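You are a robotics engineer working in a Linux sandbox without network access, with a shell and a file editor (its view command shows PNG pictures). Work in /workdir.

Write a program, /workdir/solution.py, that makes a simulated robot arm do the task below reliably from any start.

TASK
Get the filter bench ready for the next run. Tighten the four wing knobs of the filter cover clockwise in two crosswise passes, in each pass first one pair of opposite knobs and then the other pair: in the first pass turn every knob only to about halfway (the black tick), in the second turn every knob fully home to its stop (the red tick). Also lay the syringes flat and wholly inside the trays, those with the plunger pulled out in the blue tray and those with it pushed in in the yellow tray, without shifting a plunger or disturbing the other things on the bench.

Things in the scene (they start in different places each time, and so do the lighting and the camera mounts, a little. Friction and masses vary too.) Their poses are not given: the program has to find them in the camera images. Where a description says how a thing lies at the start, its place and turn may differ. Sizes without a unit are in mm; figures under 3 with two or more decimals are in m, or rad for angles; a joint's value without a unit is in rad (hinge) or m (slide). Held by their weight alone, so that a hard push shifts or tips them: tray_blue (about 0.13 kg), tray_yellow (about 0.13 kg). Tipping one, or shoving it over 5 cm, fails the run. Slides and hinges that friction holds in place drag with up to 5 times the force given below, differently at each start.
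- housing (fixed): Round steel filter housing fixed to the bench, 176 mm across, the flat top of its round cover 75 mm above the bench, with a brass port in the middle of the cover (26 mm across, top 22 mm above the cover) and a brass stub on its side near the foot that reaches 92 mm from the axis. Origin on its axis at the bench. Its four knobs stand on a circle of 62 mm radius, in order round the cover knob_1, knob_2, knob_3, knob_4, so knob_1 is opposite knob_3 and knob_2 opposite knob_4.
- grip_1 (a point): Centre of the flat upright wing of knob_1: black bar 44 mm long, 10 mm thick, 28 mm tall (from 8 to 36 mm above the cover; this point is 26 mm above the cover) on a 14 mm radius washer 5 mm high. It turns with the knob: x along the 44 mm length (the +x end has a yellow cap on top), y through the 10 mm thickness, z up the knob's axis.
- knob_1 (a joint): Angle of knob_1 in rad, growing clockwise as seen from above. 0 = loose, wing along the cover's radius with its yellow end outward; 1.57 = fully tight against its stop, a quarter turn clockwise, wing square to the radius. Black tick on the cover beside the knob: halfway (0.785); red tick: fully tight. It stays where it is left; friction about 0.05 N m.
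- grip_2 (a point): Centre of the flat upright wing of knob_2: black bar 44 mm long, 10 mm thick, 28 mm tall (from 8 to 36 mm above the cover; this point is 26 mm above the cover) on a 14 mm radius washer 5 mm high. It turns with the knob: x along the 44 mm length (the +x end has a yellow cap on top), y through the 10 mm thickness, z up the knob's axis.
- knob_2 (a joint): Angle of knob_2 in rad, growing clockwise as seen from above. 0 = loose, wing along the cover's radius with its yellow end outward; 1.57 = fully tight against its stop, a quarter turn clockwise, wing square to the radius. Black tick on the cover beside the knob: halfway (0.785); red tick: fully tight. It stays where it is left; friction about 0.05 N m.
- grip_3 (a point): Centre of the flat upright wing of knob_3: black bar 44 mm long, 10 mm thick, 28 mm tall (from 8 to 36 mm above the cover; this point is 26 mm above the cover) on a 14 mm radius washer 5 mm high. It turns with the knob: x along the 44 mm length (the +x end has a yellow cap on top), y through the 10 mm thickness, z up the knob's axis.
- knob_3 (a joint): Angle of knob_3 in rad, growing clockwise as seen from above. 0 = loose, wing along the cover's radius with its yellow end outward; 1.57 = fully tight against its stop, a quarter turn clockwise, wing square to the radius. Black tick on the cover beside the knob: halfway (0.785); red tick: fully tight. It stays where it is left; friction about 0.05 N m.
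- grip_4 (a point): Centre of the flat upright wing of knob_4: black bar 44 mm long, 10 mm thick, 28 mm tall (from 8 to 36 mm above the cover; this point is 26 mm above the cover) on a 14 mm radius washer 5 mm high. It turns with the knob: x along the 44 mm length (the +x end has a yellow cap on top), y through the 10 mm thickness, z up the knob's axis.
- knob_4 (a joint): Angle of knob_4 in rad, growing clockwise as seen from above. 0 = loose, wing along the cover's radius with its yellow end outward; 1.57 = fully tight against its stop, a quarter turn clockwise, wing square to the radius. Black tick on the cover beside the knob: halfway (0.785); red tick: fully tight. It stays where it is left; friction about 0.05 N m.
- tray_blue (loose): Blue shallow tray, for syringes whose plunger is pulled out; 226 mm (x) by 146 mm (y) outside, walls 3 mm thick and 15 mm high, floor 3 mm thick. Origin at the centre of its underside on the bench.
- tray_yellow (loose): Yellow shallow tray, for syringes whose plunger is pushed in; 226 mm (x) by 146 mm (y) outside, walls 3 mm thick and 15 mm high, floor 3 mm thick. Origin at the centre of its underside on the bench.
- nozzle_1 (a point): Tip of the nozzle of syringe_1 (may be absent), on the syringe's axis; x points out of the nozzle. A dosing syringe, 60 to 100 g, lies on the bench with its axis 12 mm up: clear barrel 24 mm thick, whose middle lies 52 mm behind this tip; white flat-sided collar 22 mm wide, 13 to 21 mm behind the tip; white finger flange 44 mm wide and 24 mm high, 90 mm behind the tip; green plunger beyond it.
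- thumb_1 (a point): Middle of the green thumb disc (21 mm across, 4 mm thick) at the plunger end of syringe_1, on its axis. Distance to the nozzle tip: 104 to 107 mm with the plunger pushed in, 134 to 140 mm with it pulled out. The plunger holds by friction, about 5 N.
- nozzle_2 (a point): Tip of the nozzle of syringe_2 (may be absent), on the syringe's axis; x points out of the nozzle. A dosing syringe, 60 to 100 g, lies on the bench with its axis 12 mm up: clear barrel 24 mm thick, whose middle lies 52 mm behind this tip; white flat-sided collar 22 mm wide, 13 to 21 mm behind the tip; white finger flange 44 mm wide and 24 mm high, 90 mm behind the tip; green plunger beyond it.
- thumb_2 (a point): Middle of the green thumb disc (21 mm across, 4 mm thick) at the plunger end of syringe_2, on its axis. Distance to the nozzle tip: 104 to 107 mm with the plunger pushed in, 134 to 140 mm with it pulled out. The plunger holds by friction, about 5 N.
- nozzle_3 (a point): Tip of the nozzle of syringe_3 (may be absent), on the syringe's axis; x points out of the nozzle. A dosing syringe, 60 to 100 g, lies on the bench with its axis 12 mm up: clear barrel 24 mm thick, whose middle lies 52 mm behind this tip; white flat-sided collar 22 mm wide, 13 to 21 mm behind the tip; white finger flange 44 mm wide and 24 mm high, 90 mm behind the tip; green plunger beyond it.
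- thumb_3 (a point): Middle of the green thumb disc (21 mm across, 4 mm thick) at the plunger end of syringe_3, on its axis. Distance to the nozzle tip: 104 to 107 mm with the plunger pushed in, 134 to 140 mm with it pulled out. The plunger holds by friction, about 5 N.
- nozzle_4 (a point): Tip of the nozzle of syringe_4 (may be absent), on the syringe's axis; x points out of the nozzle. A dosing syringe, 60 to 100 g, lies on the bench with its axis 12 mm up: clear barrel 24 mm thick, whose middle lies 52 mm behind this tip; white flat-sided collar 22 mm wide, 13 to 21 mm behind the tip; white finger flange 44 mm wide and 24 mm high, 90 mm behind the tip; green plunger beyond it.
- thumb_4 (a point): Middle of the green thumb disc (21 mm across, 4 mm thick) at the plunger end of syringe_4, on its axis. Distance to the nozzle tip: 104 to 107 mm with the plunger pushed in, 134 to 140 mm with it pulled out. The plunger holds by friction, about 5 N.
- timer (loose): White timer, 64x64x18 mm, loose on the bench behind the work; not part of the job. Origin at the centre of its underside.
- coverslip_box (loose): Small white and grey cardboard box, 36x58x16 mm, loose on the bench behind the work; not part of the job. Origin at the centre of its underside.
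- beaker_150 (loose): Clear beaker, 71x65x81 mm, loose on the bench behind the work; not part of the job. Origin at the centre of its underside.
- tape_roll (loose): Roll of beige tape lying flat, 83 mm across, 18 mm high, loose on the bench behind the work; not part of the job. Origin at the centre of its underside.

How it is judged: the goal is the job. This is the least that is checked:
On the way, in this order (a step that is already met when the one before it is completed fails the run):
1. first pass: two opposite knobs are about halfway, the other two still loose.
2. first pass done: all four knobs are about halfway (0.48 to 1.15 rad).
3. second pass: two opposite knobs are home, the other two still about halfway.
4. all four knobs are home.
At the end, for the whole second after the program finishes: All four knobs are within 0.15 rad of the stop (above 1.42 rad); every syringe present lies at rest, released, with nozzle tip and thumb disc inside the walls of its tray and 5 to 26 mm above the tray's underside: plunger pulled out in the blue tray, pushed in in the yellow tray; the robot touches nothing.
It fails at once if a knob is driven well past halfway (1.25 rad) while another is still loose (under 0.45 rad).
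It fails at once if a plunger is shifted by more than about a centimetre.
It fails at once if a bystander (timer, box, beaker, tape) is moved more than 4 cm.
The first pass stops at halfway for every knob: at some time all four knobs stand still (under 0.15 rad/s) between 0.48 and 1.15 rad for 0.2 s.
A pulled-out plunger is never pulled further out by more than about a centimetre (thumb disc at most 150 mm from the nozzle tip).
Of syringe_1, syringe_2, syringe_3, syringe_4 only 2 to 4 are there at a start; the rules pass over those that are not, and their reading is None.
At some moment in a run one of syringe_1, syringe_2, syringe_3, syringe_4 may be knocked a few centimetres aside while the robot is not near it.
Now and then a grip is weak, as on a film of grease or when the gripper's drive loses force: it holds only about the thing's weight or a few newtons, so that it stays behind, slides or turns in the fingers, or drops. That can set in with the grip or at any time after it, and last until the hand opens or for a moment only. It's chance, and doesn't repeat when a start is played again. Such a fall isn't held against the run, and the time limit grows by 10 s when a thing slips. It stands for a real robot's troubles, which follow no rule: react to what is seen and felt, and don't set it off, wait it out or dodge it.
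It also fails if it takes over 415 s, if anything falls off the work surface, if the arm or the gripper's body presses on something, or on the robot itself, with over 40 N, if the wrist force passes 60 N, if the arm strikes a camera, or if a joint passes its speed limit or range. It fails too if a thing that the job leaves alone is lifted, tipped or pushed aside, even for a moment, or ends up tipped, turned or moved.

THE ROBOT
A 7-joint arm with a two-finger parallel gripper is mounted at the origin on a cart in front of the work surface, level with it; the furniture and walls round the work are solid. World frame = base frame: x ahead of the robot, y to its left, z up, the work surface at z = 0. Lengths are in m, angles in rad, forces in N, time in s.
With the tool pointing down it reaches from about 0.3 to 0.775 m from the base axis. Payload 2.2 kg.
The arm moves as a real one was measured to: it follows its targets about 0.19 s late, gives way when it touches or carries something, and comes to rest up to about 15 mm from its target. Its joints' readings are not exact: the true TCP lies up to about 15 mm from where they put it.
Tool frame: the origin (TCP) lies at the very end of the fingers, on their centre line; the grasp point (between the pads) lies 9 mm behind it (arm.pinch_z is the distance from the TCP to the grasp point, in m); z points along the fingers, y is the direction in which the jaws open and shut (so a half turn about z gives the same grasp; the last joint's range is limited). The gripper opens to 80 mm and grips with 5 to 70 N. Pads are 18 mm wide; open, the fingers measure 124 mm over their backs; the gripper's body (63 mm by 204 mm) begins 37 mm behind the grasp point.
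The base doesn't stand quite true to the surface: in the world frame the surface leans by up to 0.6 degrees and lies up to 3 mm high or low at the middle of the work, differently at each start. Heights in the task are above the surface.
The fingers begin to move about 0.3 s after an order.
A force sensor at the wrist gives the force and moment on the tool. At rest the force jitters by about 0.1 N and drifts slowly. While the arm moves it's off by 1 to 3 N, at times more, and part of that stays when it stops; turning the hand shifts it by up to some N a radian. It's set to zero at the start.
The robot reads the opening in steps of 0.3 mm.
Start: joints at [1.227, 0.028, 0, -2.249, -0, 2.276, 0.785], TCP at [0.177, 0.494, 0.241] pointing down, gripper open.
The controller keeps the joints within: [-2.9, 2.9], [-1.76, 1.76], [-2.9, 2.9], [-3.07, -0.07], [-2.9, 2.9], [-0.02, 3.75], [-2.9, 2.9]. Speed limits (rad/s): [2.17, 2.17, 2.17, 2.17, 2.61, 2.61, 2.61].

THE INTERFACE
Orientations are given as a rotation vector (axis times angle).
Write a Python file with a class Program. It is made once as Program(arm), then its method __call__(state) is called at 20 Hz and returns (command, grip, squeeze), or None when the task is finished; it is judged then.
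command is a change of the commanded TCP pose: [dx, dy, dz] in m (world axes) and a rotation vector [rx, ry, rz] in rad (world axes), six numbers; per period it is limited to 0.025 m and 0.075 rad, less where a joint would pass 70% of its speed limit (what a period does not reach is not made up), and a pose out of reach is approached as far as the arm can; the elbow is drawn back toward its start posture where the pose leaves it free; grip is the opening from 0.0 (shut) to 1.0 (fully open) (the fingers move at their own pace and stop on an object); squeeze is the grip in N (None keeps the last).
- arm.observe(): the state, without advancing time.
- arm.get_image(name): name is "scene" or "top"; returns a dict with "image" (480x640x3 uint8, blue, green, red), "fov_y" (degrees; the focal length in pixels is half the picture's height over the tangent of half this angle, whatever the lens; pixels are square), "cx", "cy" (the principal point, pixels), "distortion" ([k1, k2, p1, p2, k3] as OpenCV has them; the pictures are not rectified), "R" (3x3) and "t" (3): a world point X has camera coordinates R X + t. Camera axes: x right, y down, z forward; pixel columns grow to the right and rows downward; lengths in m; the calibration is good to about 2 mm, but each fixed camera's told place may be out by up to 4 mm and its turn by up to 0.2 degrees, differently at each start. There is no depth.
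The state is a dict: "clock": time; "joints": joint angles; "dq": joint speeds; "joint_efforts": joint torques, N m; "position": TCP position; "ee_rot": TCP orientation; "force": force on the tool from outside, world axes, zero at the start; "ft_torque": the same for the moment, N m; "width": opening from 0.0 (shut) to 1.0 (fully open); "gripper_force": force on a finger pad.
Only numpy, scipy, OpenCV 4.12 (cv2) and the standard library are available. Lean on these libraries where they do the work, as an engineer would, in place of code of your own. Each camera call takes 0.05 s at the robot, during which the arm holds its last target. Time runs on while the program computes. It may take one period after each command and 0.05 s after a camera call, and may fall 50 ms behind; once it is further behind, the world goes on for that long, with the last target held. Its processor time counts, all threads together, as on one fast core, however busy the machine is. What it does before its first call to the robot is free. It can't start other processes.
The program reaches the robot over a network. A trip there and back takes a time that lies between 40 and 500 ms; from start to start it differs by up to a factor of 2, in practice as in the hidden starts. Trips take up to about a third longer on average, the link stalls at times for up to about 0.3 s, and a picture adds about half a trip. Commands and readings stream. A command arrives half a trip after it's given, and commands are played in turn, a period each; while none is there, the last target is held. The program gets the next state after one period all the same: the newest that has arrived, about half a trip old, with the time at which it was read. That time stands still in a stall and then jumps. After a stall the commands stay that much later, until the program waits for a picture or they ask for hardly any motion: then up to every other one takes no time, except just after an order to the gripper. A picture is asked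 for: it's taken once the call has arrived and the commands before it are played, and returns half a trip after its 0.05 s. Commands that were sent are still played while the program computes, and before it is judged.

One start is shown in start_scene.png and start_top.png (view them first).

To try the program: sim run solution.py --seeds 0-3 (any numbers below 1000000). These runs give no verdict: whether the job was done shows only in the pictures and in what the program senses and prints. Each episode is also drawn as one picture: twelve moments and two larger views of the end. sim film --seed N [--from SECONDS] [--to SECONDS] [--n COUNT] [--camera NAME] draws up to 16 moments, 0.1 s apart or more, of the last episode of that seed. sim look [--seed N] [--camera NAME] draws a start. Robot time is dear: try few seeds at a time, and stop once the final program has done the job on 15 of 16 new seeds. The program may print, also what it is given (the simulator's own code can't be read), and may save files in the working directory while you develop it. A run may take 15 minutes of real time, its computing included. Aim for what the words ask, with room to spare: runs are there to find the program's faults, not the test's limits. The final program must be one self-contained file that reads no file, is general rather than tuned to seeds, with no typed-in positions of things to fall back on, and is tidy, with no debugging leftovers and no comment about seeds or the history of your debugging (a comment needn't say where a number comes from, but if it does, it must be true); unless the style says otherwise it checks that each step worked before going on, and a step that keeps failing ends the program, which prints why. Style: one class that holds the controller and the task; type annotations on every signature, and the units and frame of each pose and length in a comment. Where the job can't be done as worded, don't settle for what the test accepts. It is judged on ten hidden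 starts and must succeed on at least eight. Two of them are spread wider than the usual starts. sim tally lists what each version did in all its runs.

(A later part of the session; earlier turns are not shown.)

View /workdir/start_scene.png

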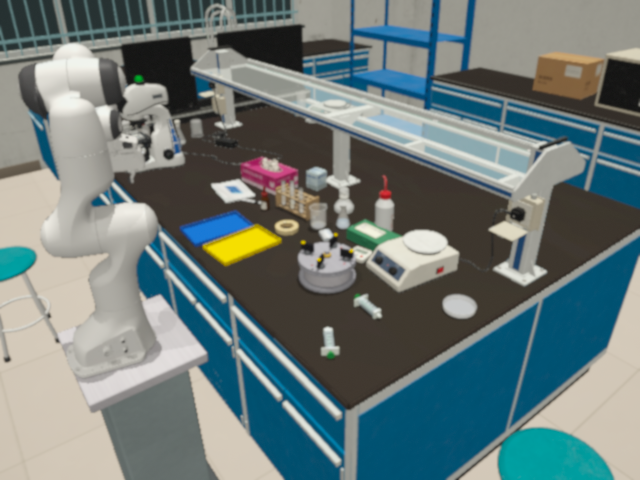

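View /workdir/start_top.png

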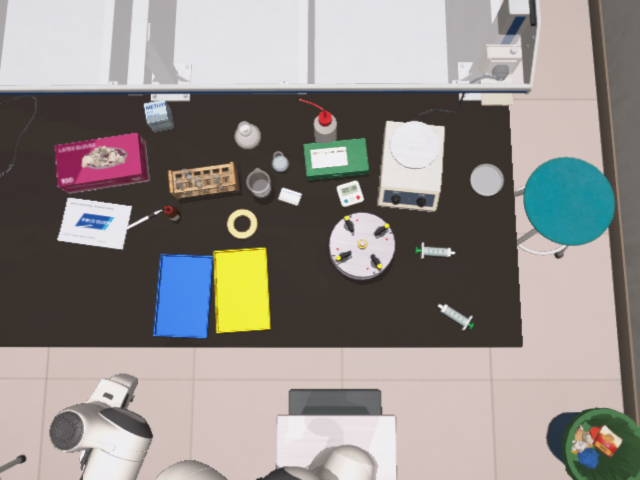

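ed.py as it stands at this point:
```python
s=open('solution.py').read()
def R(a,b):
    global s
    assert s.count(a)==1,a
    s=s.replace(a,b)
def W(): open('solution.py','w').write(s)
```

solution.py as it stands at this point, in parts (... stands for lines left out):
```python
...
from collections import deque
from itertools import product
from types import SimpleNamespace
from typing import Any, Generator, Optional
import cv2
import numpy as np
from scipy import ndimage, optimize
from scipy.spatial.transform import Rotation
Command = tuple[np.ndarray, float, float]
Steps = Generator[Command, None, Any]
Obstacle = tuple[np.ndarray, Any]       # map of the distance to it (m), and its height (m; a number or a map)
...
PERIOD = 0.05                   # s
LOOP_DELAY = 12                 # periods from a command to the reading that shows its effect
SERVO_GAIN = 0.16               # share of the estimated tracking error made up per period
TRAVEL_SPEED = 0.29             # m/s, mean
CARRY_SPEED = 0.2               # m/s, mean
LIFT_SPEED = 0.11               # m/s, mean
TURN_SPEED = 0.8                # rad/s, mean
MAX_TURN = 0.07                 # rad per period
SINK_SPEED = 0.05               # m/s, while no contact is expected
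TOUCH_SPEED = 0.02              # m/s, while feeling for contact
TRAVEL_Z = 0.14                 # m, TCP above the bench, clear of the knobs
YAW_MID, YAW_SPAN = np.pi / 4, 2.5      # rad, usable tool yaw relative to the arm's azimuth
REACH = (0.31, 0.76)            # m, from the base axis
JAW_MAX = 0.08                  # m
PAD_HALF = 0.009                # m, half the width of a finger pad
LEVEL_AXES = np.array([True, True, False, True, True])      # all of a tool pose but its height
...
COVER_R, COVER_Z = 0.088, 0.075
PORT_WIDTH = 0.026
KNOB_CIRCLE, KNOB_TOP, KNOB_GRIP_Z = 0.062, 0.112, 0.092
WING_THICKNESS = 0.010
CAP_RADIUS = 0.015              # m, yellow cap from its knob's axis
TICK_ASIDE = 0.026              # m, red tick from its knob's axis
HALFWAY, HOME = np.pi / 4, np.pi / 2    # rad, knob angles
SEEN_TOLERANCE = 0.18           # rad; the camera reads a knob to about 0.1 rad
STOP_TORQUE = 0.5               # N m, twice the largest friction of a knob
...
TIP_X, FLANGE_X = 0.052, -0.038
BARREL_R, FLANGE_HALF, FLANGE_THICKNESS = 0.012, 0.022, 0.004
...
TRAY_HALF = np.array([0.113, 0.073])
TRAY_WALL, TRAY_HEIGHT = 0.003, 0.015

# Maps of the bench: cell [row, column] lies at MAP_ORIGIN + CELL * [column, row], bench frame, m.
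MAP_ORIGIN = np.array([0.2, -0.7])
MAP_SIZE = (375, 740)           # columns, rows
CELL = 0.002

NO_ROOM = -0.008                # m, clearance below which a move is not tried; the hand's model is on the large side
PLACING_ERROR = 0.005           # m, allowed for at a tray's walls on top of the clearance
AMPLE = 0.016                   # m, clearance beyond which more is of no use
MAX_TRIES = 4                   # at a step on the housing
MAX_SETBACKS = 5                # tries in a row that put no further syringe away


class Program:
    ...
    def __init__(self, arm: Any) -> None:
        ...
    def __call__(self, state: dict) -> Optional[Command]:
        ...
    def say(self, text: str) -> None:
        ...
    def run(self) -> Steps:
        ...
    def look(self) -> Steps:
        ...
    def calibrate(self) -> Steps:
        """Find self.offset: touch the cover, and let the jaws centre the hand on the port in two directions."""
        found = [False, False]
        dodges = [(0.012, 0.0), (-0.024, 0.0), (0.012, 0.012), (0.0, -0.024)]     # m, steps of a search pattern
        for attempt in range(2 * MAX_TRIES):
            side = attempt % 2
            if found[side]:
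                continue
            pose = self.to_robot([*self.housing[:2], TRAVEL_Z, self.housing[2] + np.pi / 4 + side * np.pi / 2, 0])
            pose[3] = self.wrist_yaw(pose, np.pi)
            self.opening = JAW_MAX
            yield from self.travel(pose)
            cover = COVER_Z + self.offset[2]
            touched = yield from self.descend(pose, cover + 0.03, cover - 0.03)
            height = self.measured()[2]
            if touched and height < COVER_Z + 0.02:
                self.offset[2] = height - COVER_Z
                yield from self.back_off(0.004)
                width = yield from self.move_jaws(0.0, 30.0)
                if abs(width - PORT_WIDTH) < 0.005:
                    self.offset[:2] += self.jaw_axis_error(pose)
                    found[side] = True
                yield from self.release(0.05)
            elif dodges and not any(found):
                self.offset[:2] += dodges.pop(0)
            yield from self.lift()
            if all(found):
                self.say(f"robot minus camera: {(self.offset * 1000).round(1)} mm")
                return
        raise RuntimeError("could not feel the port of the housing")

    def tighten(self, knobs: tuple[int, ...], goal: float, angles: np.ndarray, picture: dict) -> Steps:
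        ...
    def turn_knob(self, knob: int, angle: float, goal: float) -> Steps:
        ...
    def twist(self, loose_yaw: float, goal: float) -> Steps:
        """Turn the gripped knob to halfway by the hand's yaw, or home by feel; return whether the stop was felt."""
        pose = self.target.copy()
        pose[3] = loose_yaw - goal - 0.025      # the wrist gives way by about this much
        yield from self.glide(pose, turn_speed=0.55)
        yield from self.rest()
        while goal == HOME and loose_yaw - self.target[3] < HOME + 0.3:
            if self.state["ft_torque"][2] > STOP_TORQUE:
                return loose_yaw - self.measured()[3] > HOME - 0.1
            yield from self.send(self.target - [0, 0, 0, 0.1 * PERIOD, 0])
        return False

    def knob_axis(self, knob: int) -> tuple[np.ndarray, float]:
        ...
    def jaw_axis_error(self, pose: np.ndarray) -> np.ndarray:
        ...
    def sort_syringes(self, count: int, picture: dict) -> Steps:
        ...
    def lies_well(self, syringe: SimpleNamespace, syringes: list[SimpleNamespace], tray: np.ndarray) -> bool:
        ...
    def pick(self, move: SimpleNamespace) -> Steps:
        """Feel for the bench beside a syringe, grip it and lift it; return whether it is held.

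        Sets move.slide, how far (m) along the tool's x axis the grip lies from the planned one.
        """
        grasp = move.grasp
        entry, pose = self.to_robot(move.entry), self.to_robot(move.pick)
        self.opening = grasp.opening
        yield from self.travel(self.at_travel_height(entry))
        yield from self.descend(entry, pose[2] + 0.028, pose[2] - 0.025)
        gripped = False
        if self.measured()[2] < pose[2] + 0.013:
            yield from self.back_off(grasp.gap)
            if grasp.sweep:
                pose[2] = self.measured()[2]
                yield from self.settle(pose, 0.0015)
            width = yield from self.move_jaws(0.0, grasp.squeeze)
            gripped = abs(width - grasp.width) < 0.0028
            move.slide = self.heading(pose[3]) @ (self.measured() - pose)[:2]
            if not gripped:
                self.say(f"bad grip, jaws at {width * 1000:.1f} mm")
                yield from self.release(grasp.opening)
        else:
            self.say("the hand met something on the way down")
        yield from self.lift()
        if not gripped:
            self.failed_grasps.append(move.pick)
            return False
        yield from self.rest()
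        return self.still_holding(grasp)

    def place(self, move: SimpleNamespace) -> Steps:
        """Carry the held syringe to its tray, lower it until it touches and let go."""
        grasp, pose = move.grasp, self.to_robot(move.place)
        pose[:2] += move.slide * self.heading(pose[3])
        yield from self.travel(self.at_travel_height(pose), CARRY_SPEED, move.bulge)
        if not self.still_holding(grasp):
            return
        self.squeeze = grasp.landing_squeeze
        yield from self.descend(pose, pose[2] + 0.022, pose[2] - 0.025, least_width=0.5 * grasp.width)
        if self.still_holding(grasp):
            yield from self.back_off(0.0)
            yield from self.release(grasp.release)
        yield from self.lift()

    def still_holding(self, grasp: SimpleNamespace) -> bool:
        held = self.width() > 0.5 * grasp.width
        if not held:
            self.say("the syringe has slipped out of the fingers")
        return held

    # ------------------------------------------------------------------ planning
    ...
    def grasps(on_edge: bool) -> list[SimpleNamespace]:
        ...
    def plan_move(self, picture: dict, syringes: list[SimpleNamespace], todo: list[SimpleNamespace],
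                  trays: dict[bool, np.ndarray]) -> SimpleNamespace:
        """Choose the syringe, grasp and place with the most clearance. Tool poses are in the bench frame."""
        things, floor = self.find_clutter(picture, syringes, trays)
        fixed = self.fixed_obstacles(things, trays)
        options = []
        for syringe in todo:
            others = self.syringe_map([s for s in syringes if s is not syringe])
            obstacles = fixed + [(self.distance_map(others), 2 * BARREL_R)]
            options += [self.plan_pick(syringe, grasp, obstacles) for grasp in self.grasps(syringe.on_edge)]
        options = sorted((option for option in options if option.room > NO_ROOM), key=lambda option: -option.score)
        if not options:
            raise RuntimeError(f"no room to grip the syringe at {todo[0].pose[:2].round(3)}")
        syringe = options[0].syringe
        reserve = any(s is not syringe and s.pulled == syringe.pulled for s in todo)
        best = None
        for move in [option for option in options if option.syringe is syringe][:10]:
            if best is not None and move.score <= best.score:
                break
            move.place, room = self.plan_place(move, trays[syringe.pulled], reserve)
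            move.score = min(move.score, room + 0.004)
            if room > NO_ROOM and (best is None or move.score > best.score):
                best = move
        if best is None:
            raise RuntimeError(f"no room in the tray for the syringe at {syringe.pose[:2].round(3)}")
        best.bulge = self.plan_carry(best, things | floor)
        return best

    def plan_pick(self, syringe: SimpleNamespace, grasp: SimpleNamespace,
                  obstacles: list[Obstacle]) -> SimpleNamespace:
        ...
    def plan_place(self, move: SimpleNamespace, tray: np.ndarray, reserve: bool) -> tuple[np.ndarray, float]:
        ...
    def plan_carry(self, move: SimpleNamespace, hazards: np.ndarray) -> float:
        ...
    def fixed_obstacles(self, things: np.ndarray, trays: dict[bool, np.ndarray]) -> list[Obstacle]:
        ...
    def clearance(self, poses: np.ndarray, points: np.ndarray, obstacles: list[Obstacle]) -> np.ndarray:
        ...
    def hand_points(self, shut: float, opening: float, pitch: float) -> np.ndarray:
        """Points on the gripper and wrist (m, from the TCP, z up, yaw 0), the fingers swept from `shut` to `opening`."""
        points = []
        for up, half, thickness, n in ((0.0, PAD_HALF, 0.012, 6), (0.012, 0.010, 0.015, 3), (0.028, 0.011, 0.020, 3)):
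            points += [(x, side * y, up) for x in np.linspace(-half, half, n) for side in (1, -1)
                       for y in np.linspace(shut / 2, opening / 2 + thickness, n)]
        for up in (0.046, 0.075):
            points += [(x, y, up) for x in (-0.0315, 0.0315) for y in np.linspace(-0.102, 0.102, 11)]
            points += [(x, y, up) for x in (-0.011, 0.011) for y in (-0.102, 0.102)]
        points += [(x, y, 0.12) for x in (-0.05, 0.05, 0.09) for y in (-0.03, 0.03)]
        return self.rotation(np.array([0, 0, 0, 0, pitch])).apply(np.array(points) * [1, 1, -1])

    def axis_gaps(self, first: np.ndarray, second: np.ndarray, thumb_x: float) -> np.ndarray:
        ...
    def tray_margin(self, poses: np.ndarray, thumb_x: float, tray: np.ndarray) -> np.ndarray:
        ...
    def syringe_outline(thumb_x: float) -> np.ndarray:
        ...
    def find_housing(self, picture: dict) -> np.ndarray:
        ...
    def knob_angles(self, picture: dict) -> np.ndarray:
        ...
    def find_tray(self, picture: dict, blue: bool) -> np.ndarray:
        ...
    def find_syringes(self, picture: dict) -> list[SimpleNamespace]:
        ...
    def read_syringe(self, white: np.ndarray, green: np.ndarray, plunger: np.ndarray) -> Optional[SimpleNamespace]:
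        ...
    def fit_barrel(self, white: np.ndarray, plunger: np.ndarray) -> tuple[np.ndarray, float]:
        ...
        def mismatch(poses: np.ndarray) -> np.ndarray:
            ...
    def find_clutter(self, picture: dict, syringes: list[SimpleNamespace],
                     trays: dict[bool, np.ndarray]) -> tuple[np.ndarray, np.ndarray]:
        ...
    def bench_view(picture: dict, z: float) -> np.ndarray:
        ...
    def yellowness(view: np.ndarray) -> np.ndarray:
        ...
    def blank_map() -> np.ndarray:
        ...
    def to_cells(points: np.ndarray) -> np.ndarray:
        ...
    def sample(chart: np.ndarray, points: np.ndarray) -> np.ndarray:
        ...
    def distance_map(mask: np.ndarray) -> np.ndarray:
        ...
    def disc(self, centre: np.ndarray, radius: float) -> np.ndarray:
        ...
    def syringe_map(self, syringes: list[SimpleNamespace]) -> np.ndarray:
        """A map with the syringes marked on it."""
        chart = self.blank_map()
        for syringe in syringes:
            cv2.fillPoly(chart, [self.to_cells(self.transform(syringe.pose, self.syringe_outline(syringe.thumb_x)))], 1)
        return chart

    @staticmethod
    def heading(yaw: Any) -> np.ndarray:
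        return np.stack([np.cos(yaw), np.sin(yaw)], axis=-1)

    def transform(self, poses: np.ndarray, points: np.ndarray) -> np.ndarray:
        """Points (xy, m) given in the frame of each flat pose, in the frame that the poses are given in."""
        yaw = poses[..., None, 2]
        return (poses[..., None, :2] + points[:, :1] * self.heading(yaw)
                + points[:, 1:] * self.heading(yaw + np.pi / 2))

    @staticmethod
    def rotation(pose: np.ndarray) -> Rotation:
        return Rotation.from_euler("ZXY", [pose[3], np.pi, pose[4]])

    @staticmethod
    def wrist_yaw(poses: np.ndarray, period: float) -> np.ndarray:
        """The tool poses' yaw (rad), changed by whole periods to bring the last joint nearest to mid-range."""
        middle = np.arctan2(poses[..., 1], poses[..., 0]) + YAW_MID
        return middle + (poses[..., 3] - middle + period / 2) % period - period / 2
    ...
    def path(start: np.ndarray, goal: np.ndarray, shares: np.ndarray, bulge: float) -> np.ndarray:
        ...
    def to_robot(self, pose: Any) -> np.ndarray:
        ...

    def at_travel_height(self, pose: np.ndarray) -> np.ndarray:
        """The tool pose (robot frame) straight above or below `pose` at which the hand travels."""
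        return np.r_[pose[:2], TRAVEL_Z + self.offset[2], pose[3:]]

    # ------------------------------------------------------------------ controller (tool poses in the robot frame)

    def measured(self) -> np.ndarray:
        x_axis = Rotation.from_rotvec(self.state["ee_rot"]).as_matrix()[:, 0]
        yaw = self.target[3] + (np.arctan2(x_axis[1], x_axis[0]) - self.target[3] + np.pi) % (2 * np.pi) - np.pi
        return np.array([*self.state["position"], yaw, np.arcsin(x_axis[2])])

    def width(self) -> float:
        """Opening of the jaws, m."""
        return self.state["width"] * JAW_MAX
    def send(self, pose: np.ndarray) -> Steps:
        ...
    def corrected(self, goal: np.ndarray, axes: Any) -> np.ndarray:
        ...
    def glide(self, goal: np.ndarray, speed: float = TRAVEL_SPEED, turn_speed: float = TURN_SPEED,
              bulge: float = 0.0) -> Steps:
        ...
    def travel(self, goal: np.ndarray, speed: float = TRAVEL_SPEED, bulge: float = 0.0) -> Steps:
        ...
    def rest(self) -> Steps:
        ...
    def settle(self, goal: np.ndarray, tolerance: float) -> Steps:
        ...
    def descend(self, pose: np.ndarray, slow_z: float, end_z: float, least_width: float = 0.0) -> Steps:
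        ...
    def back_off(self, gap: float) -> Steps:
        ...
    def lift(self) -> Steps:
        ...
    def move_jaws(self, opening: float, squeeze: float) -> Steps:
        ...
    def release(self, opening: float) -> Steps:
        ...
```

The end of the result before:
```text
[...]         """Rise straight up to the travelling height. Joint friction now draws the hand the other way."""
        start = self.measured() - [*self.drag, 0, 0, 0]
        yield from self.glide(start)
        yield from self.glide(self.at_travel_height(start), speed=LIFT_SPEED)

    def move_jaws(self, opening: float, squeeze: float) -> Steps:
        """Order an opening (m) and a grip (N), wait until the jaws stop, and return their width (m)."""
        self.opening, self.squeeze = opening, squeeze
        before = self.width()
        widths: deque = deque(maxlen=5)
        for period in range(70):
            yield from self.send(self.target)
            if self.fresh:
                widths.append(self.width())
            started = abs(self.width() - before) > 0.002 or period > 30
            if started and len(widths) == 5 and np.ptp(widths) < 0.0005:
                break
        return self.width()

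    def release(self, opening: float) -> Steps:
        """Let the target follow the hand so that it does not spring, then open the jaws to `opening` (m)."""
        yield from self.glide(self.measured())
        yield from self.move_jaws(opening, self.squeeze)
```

```bash
cd /workdir; python3 - <<'E'
from ed import *
R("        return self.still_holding(grasp)\n","        return (yield from self.check_hold(grasp))\n")
R("        if not self.still_holding(grasp):","        if not (yield from self.check_hold(grasp)):")
R("        if self.still_holding(grasp):","        if (yield from self.check_hold(grasp)):")
R('''    def still_holding(self, grasp: SimpleNamespace) -> bool:
''','''    def check_hold(self, grasp: SimpleNamespace) -> Steps:
        """Return whether the grasp still holds. If not, open the jaws here, in case the syringe dangles from them."""
''')
R('''slipped out of the fingers")
''','''slipped out of the fingers")
            yield from self.move_jaws(grasp.release, self.squeeze)
''')
R("cover + 0.03, cover - 0.03)","cover + 0.03, cover - 0.035)")
R('''        """Choose the syringe, grasp and place with the most clearance. Tool poses are in the bench frame."""''',
'''        """Choose the syringe, grasp and place with the most clearance.

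        The move holds the tool poses `entry`, `pick` and `place` (bench frame) and the carrying path's `bulge` (m).
        """''')
R('''"""Points on the gripper and wrist (m, from the TCP, z up, yaw 0), the fingers swept from `shut` to `opening`."""''',
'''"""Points on hand and wrist (m from the TCP, z up, yaw 0), the fingers swept from `shut` to `opening` (m)."""''')
R('''    def measured(self) -> np.ndarray:
''','''    def measured(self) -> np.ndarray:
        """The tool pose as the joints give it (robot frame), its yaw within half a turn of the target's."""
''')
R('''    def heading(yaw: Any) -> np.ndarray:
''','''    def heading(yaw: Any) -> np.ndarray:
        """Unit vectors (xy) at the angles `yaw` (rad)."""
''')
R('''    def rotation(pose: np.ndarray) -> Rotation:
''','''    def rotation(pose: np.ndarray) -> Rotation:
        """The orientation of a tool pose, tool axes to world axes."""
''')
R('''by the hand's yaw, or home by feel; return whether the stop was felt."""''','''by the hand's yaw, or home by feel; return whether the stop was felt.

        `loose_yaw` is the tool yaw (rad, robot frame) at which the knob would be at 0.
        """''')
R("# m, clearance below which a move is not tried; the hand's model is on the large side","# m, modelled clearance below which a move is not tried")
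W()
E
awk 'length>120{print FNR": "length}' solution.py; sed -n 292,500p solution.py; sim run solution.py --seeds 300-303
```

```text

    def place(self, move: SimpleNamespace) -> Steps:
        """Carry the held syringe to its tray, lower it until it touches and let go."""
        grasp, pose = move.grasp, self.to_robot(move.place)
        pose[:2] += move.slide * self.heading(pose[3])
        yield from self.travel(self.at_travel_height(pose), CARRY_SPEED, move.bulge)
        if not (yield from self.check_hold(grasp)):
            return
        self.squeeze = grasp.landing_squeeze
        yield from self.descend(pose, pose[2] + 0.022, pose[2] - 0.025, least_width=0.5 * grasp.width)
        if (yield from self.check_hold(grasp)):
            yield from self.back_off(0.0)
            yield from self.release(grasp.release)
        yield from self.lift()

    def check_hold(self, grasp: SimpleNamespace) -> Steps:
        """Return whether the grasp still holds. If not, open the jaws here, in case the syringe dangles from them."""
        held = self.width() > 0.5 * grasp.width
        if not held:
            self.say("the syringe has slipped out of the fingers")
            yield from self.move_jaws(grasp.release, self.squeeze)
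        return held

    # ------------------------------------------------------------------ planning

    @staticmethod
    def grasps(on_edge: bool) -> list[SimpleNamespace]:
        """Ways to hold a syringe.

        `at` is the flat pose of the TCP in the syringe frame; the hand comes down `sweep` (m) further along y.
        It touches down at the height `touch_z` (m) and backs off by `gap` (m). `pitch` is its tilt (rad), which
        with `tilt_back` is reversed on the way to the tray. Widths are in m, and `cost` is the clearance (m) that
        a plainer grasp is worth.

        The barrel is gripped where there is room for the gripper's body across the syringe; the light grip on
        landing lets a syringe that has turned in the fingers swing flat again. Otherwise one wing of the flange
        is pinched, which puts the body along the syringe. A syringe on edge is taken by its upper wing and set
        down so far rolled over that it falls flat.
        """
        barrel = dict(part="barrel", sweep=0.0, touch_z=0.0, gap=0.004, pitch=0.0, tilt_back=False,
                      width=2 * BARREL_R, release=0.04, squeeze=25.0, landing_squeeze=8.0, cost=0.0)
        flange = dict(barrel, part="flange", width=FLANGE_THICKNESS, opening=0.026, release=0.02, squeeze=40.0,
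                      landing_squeeze=40.0)
        if on_edge:
            options = [dict(flange, part="upper wing", at=np.array([FLANGE_X, -side * 0.005, np.pi / 2]),
                            touch_z=0.032, gap=0.001, pitch=side * 0.48, tilt_back=True, opening=0.02)
                       for side in (1, -1)]
            barrel.update(gap=0.008, cost=0.012)
        else:
            options = [dict(flange, at=np.array([FLANGE_X, side * 0.02, np.pi / 2]), sweep=side * 0.009,
                            touch_z=PAD_HALF * np.sin(lean), pitch=-side * lean, cost=0.008 + 0.01 * lean)
                       for side, lean in product((1, -1), (0.0, 0.2, 0.35))]
        for x, pitch, opening in product((-0.018, -0.012, -0.006, 0.006, 0.018), (0.0, 0.3, -0.3, 0.55, -0.55),
                                         (0.056, 0.042)):
            finger_edge = x - 0.0105 / np.cos(pitch) - 0.016 * max(np.tan(pitch), 0)
            if finger_edge > FLANGE_X + 0.008:
                cost = barrel["cost"] + 0.1 * abs(x + 0.006) + 0.009 * abs(pitch) + 0.25 * (0.056 - opening)
                options.append(dict(barrel, at=np.array([x, 0.0, 0.0]), touch_z=PAD_HALF * abs(np.sin(pitch)),
                                    pitch=pitch, opening=opening, cost=cost))
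        return [SimpleNamespace(**option) for option in options]

    def plan_move(self, picture: dict, syringes: list[SimpleNamespace], todo: list[SimpleNamespace],
                  trays: dict[bool, np.ndarray]) -> SimpleNamespace:
        """Choose the syringe, grasp and place with the most clearance.

        The move holds the tool poses `entry`, `pick` and `place` (bench frame) and the carrying path's `bulge` (m).
        """
        things, floor = self.find_clutter(picture, syringes, trays)
        fixed = self.fixed_obstacles(things, trays)
        options = []
        for syringe in todo:
            others = self.syringe_map([s for s in syringes if s is not syringe])
            obstacles = fixed + [(self.distance_map(others), 2 * BARREL_R)]
            options += [self.plan_pick(syringe, grasp, obstacles) for grasp in self.grasps(syringe.on_edge)]
        options = sorted((option for option in options if option.room > NO_ROOM), key=lambda option: -option.score)
        if not options:
            raise RuntimeError(f"no room to grip the syringe at {todo[0].pose[:2].round(3)}")
        syringe = options[0].syringe
        reserve = any(s is not syringe and s.pulled == syringe.pulled for s in todo)
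        best = None
        for move in [option for option in options if option.syringe is syringe][:10]:
            if best is not None and move.score <= best.score:
                break
            move.place, room = self.plan_place(move, trays[syringe.pulled], reserve)
            move.score = min(move.score, room + 0.004)
            if room > NO_ROOM and (best is None or move.score > best.score):
                best = move
        if best is None:
            raise RuntimeError(f"no room in the tray for the syringe at {syringe.pose[:2].round(3)}")
        best.bulge = self.plan_carry(best, things | floor)
        return best

    def plan_pick(self, syringe: SimpleNamespace, grasp: SimpleNamespace,
                  obstacles: list[Obstacle]) -> SimpleNamespace:
        """Tool poses (bench frame) for one grasp, the half turn chosen that suits the wrist, and their score (m)."""
        yaw = syringe.pose[2] + grasp.at[2]
        grip_xy, entry_xy = self.transform(syringe.pose, grasp.at[:2] + np.array([[0, 0], [0, grasp.sweep]]))
        pick = np.array([*grip_xy, grasp.touch_z + grasp.gap, yaw, grasp.pitch])
        pick[3] = self.wrist_yaw(pick, np.pi)
        pick[4] *= np.sign(np.cos(pick[3] - yaw))
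        entry = np.r_[entry_xy, pick[2:]]
        hand = self.hand_points(grasp.width, grasp.opening, pick[4])
        room = self.clearance(np.array([pick, entry]), hand, obstacles).min()
        failures = sum(np.hypot(*(failed - pick)[:2]) < 0.005 for failed in self.failed_grasps)
        return SimpleNamespace(syringe=syringe, grasp=grasp, pick=pick, entry=entry, obstacles=obstacles, room=room,
                               score=min(room, AMPLE - grasp.cost) - 0.2 * grasp.cost - 0.004 * failures)

    def plan_place(self, move: SimpleNamespace, tray: np.ndarray, reserve: bool) -> tuple[np.ndarray, float]:
        """The tool pose (bench frame) that lays the held syringe down with most clearance, and that clearance (m).

        With `reserve`, room is kept for a second syringe of the same kind.
        """
        syringe, grasp = move.syringe, move.grasp
        middle = (TIP_X + syringe.thumb_x) / 2
        u, v, turn = (axis.ravel() for axis in np.meshgrid(
            np.arange(-0.072, 0.073, 0.012), np.arange(-0.042, 0.043, 0.006), np.arange(24) * np.pi / 12))
        yaw = tray[2] + turn
        spots = np.c_[self.transform(tray, np.c_[u, v]) - middle * self.heading(yaw), yaw]
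        margins = self.tray_margin(spots, syringe.thumb_x, tray) - PLACING_ERROR
        spots, margins = spots[margins > 0], margins[margins > 0]
        outline = self.syringe_outline(syringe.thumb_x)
        lying = self.clearance(np.c_[spots[:, :2], np.zeros(len(spots)), spots[:, 2]],
                               np.c_[outline, np.zeros(len(outline))], move.obstacles)
        lying = np.minimum(lying, margins)

        mirror = -1 if grasp.tilt_back else 1
        poses = np.tile(move.pick, (len(spots), 1))
        poses[:, :2] = self.transform(spots, grasp.at[None, :2] * [1, mirror])[:, 0]
        poses[:, 2] += TRAY_WALL
        poses[:, 3] += spots[:, 2] - syringe.pose[2]
        poses[:, 3] = self.wrist_yaw(poses, 2 * np.pi)
        poses[:, 4] *= mirror
        hand = self.hand_points(grasp.width, grasp.release, poses[0, 4])
        room = np.minimum(lying, self.clearance(poses, hand, move.obstacles))
        if reserve:
            plain = np.c_[spots[:, :2], np.full(len(spots), 2 * TRAY_WALL), spots[:, 2]]
            second = np.minimum(lying, self.clearance(plain, self.hand_points(2 * BARREL_R, 0.04, 0.0),
                                                      move.obstacles))
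            first, rest = np.argsort(-room)[:500], np.argsort(-second)[:500]
            gaps = self.axis_gaps(spots[first], spots[rest], syringe.thumb_x) - 0.042
            paired = np.minimum(gaps, second[rest]).max(axis=1)
            poses, room = poses[first], np.minimum(room[first], np.maximum(paired, 0.1 * paired))
        best = np.argmax(room - 0.0005 * np.abs(poses[:, 3] - move.pick[3]))
        return poses[best], room[best]

    def plan_carry(self, move: SimpleNamespace, hazards: np.ndarray) -> float:
        """The bulge (m) of the carrying path that keeps it most over open bench, should the syringe drop."""
        hazards = hazards | self.disc(self.housing[:2], COVER_R)
        distance = self.distance_map(hazards)
        farthest = max(0.68, np.hypot(*move.pick[:2]), np.hypot(*move.place[:2]))
        costs = {}
        for bulge in np.arange(-0.24, 0.25, 0.02):
            path = self.path(move.pick, move.place, np.linspace(0.02, 0.98, 40), bulge)[:, :2]
            radius = np.hypot(*path.T)
            if abs(bulge) < 0.01 or (radius.min() > 0.36 and radius.max() < farthest):
                costs[bulge] = np.mean(np.clip(0.07 - self.sample(distance, path), 0, None) ** 2) + 1e-3 * bulge ** 2
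        return min(costs, key=costs.get)

    def fixed_obstacles(self, things: np.ndarray, trays: dict[bool, np.ndarray]) -> list[Obstacle]:
        """All obstacles but the syringes.

        The height of the other things on the bench is not seen. Small ones count as low, bulky ones as rising
        from their edge, and reaching over any of them counts as a scant clearance at best. A finger must not
        catch these or a tray's wall, so the clearance to them falls steeply close by.
        """
        walls = self.blank_map()
        corners = np.array([[1, 1], [1, -1], [-1, -1], [-1, 1]]) * (TRAY_HALF - TRAY_WALL / 2)
        for tray in trays.values():
            cv2.polylines(walls, [self.to_cells(self.transform(tray, corners))], True, 1)
        housing = self.distance_map(self.disc(self.housing[:2], COVER_R))
        clutter = self.distance_map(things)
        bulky = self.distance_map(cv2.morphologyEx(things, cv2.MORPH_OPEN, np.ones((45, 45), np.uint8)))
        rising = 0.035 + np.clip(-clutter, 0, 0.075) * (bulky < 0.03)
        loose = np.minimum(self.distance_map(walls) - TRAY_WALL / 2, clutter)
        return [(housing, COVER_Z), (housing - 0.004, 0.03), (housing + 0.017, KNOB_TOP),
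                (np.minimum(loose, 6 * loose - 0.012), TRAY_HEIGHT + 0.003),
                (clutter, rising), (np.maximum(clutter, 0.007 + 0.02 * clutter), 0.2)]

    def clearance(self, poses: np.ndarray, points: np.ndarray, obstacles: list[Obstacle]) -> np.ndarray:
        """Least clearance (m) of `points` (m, xyz with z up) at each of `poses` (x, y, z, yaw; bench frame).

        Poses that the arm cannot take with ease get a negative clearance.
        """
        cells = self.to_cells(self.transform(poses[:, [0, 1, 3]], points[:, :2]))
        index = cells[..., 1].clip(0, MAP_SIZE[1] - 1) * MAP_SIZE[0] + cells[..., 0].clip(0, MAP_SIZE[0] - 1)
        z = poses[:, 2:3] + points[:, 2]
        room = np.full(len(poses), np.inf)
        for distance, height in obstacles:
            above = z - (height if np.isscalar(height) else height.ravel()[index])
            room = np.minimum(room, np.maximum(distance.ravel()[index], above).min(axis=1))
        if poses.shape[1] == 5:
            wrist = poses[:, :2] - 0.22 * np.sin(poses[:, 4:5]) * self.heading(poses[:, 3])
            radius = np.hypot(*wrist.T)
            twist = np.abs(poses[:, 3] - np.arctan2(poses[:, 1], poses[:, 0]) - YAW_MID)
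            tilt = np.abs(poses[:, 4])
            room[(radius < REACH[0]) | (radius + 0.06 * tilt > REACH[1]) | (twist + tilt > YAW_SPAN)] = -1.0
        return room

    def hand_points(self, shut: float, opening: float, pitch: float) -> np.ndarray:
        """Points on hand and wrist (m from the TCP, z up, yaw 0), the fingers swept from `shut` to `opening` (m)."""
        points = []
        for up, half, thickness, n in ((0.0, PAD_HALF, 0.012, 6), (0.012, 0.010, 0.015, 3), (0.028, 0.011, 0.020, 3)):
            points += [(x, side * y, up) for x in np.linspace(-half, half, n) for side in (1, -1)
                       for y in np.linspace(shut / 2, opening / 2 + thickness, n)]
        for up in (0.046, 0.075):
            points += [(x, y, up) for x in (-0.0315, 0.0315) for y in np.linspace(-0.102, 0.102, 11)]
            points += [(x, y, up) for x in (-0.011, 0.011) for y in (-0.102, 0.102)]
        points += [(x, y, 0.12) for x in (-0.05, 0.05, 0.09) for y in (-0.03, 0.03)]
        return self.rotation(np.array([0, 0, 0, 0, pitch])).apply(np.array(points) * [1, 1, -1])
seed 300: ran (253.88 s, 2.45 s of it while the program computed)
  peaks (forces smoothed over 0.04 s; joint_speed as a share of its limit): {'wrist_N': 15.96, 'joint_speed': 0.48}
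  printed:
    [  0.0 s] housing at [ 0.5   -0.034  0.38 ], knobs at [ 0.17  0.03  0.06 -0.05], 4 syringes
    [ 25.5 s] robot minus camera: [ 5.1 -4.5  3.3] mm
    [ 48.6 s] knobs at [ 0.84  0.03  0.77 -0.05]
    [ 74.7 s] knobs at [0.84 0.8  0.77 0.75]
    [104.4 s] knobs at [1.63 0.8  1.52 0.75]
    [131.7 s] knobs at [1.63 1.58 1.52 1.59]
    [131.7 s] 4 to go; taking the one at [ 0.38  -0.379] by its barrel
    [163.3 s] 3 to go; taking the one at [ 0.48 -0.24] by its barrel
    [193.0 s] 2 to go; taking the one at [ 0.515 -0.427] by its barrel
    [223.4 s] 1 to go; taking the one at [ 0.599 -0.231] by its barrel
    [251.9 s] done: all knobs are home and all syringes lie in their trays
seed 301: ran (239.67 s, 1.83 s of it while the program computed)
  peaks (forces smoothed over 0.04 s; joint_speed as a share of its limit): {'wrist_N': 16.05, 'joint_speed': 0.48}
  printed:
    [  0.0 s] housing at [ 0.493 -0.024  1.178], knobs at [0.14 0.12 0.02 0.12], 3 syringes
    [ 24.6 s] robot minus camera: [7.9 1.1 2.6] mm
    [ 48.5 s] knobs at [0.79 0.12 0.79 0.12]
    [ 77.0 s] knobs at [0.79 0.78 0.79 0.78]
    [103.4 s] knobs at [1.59 0.78 1.57 0.78]
    [130.2 s] knobs at [1.59 1.59 1.57 1.59]
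    [130.2 s] 3 to go; taking the one at [ 0.389 -0.307] by its barrel
    [162.3 s] 2 to go; taking the one at [ 0.561 -0.286] by its barrel
    [190.5 s] 1 to go; taking the one at [ 0.616 -0.193] by its barrel
    [204.7 s] the syringe has slipped out of the fingers
    [209.8 s] 1 to go; taking the one at [ 0.62  -0.179] by its barrel
    [237.6 s] done: all knobs are home and all syringes lie in their trays
seed 302: ran (254.52 s, 2.6 s of it while the program computed)
  peaks (forces smoothed over 0.04 s; joint_speed as a share of its limit): {'wrist_N': 11.91, 'joint_speed': 0.49}
  printed:
    [  0.0 s] housing at [0.589 0.    0.823], knobs at [-0.09 -0.02  0.07 -0.  ], 4 syringes
    [ 25.5 s] robot minus camera: [-1.4 -4.4  5.1] mm
    [ 49.7 s] knobs at [ 0.79 -0.02  0.77 -0.  ]
    [ 75.7 s] knobs at [0.79 0.87 0.77 0.67]
    [103.1 s] knobs at [1.63 0.87 1.52 0.67]
    [130.5 s] knobs at [1.63 1.66 1.52 1.52]
    [130.5 s] 4 to go; taking the one at [ 0.549 -0.417] by its barrel
    [161.2 s] 3 to go; taking the one at [ 0.405 -0.284] by its barrel
    [191.8 s] 2 to go; taking the one at [ 0.527 -0.158] by its barrel
    [222.4 s] 1 to go; taking the one at [ 0.623 -0.166] by its barrel
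    [252.4 s] done: all knobs are home and all syringes lie in their trays
seed 303: ran (246.82 s, 2.23 s of it while the program computed)
  peaks (forces smoothed over 0.04 s; joint_speed as a share of its limit): {'wrist_N': 13.12, 'joint_speed': 0.49}
  printed:
    [  0.0 s] housing at [0.576 0.003 0.419], knobs at [0.08 0.02 0.2  0.07], 4 syringes
    [ 25.0 s] robot minus camera: [-1.  -5.4  3.7] mm
    [ 47.2 s] knobs at [0.82 0.02 0.75 0.07]
    [ 72.3 s] knobs at [0.82 0.85 0.75 0.75]
    [101.9 s] knobs at [1.64 0.85 1.52 0.75]
    [128.7 s] knobs at [1.64 1.63 1.52 1.56]
    [128.7 s] 4 to go; taking the one at [ 0.59  -0.383] by its barrel
    [159.2 s] 3 to go; taking the one at [ 0.475 -0.188] by its barrel
    [187.4 s] 2 to go; taking the one at [ 0.433 -0.259] by its barrel
    [215.3 s] 1 to go; taking the one at [ 0.637 -0.109] by its flange
    [245.0 s] done: all knobs are home and all syringes lie in their trays
seed 300 drawn, picture: /workdir/pics/film_37_300.png
seed 301 drawn, picture: /workdir/pics/film_37_301.png
seed 302 drawn, picture: /workdir/pics/film_37_302.png
seed 303 drawn, picture: /workdir/pics/film_37_303.png
4 run
```

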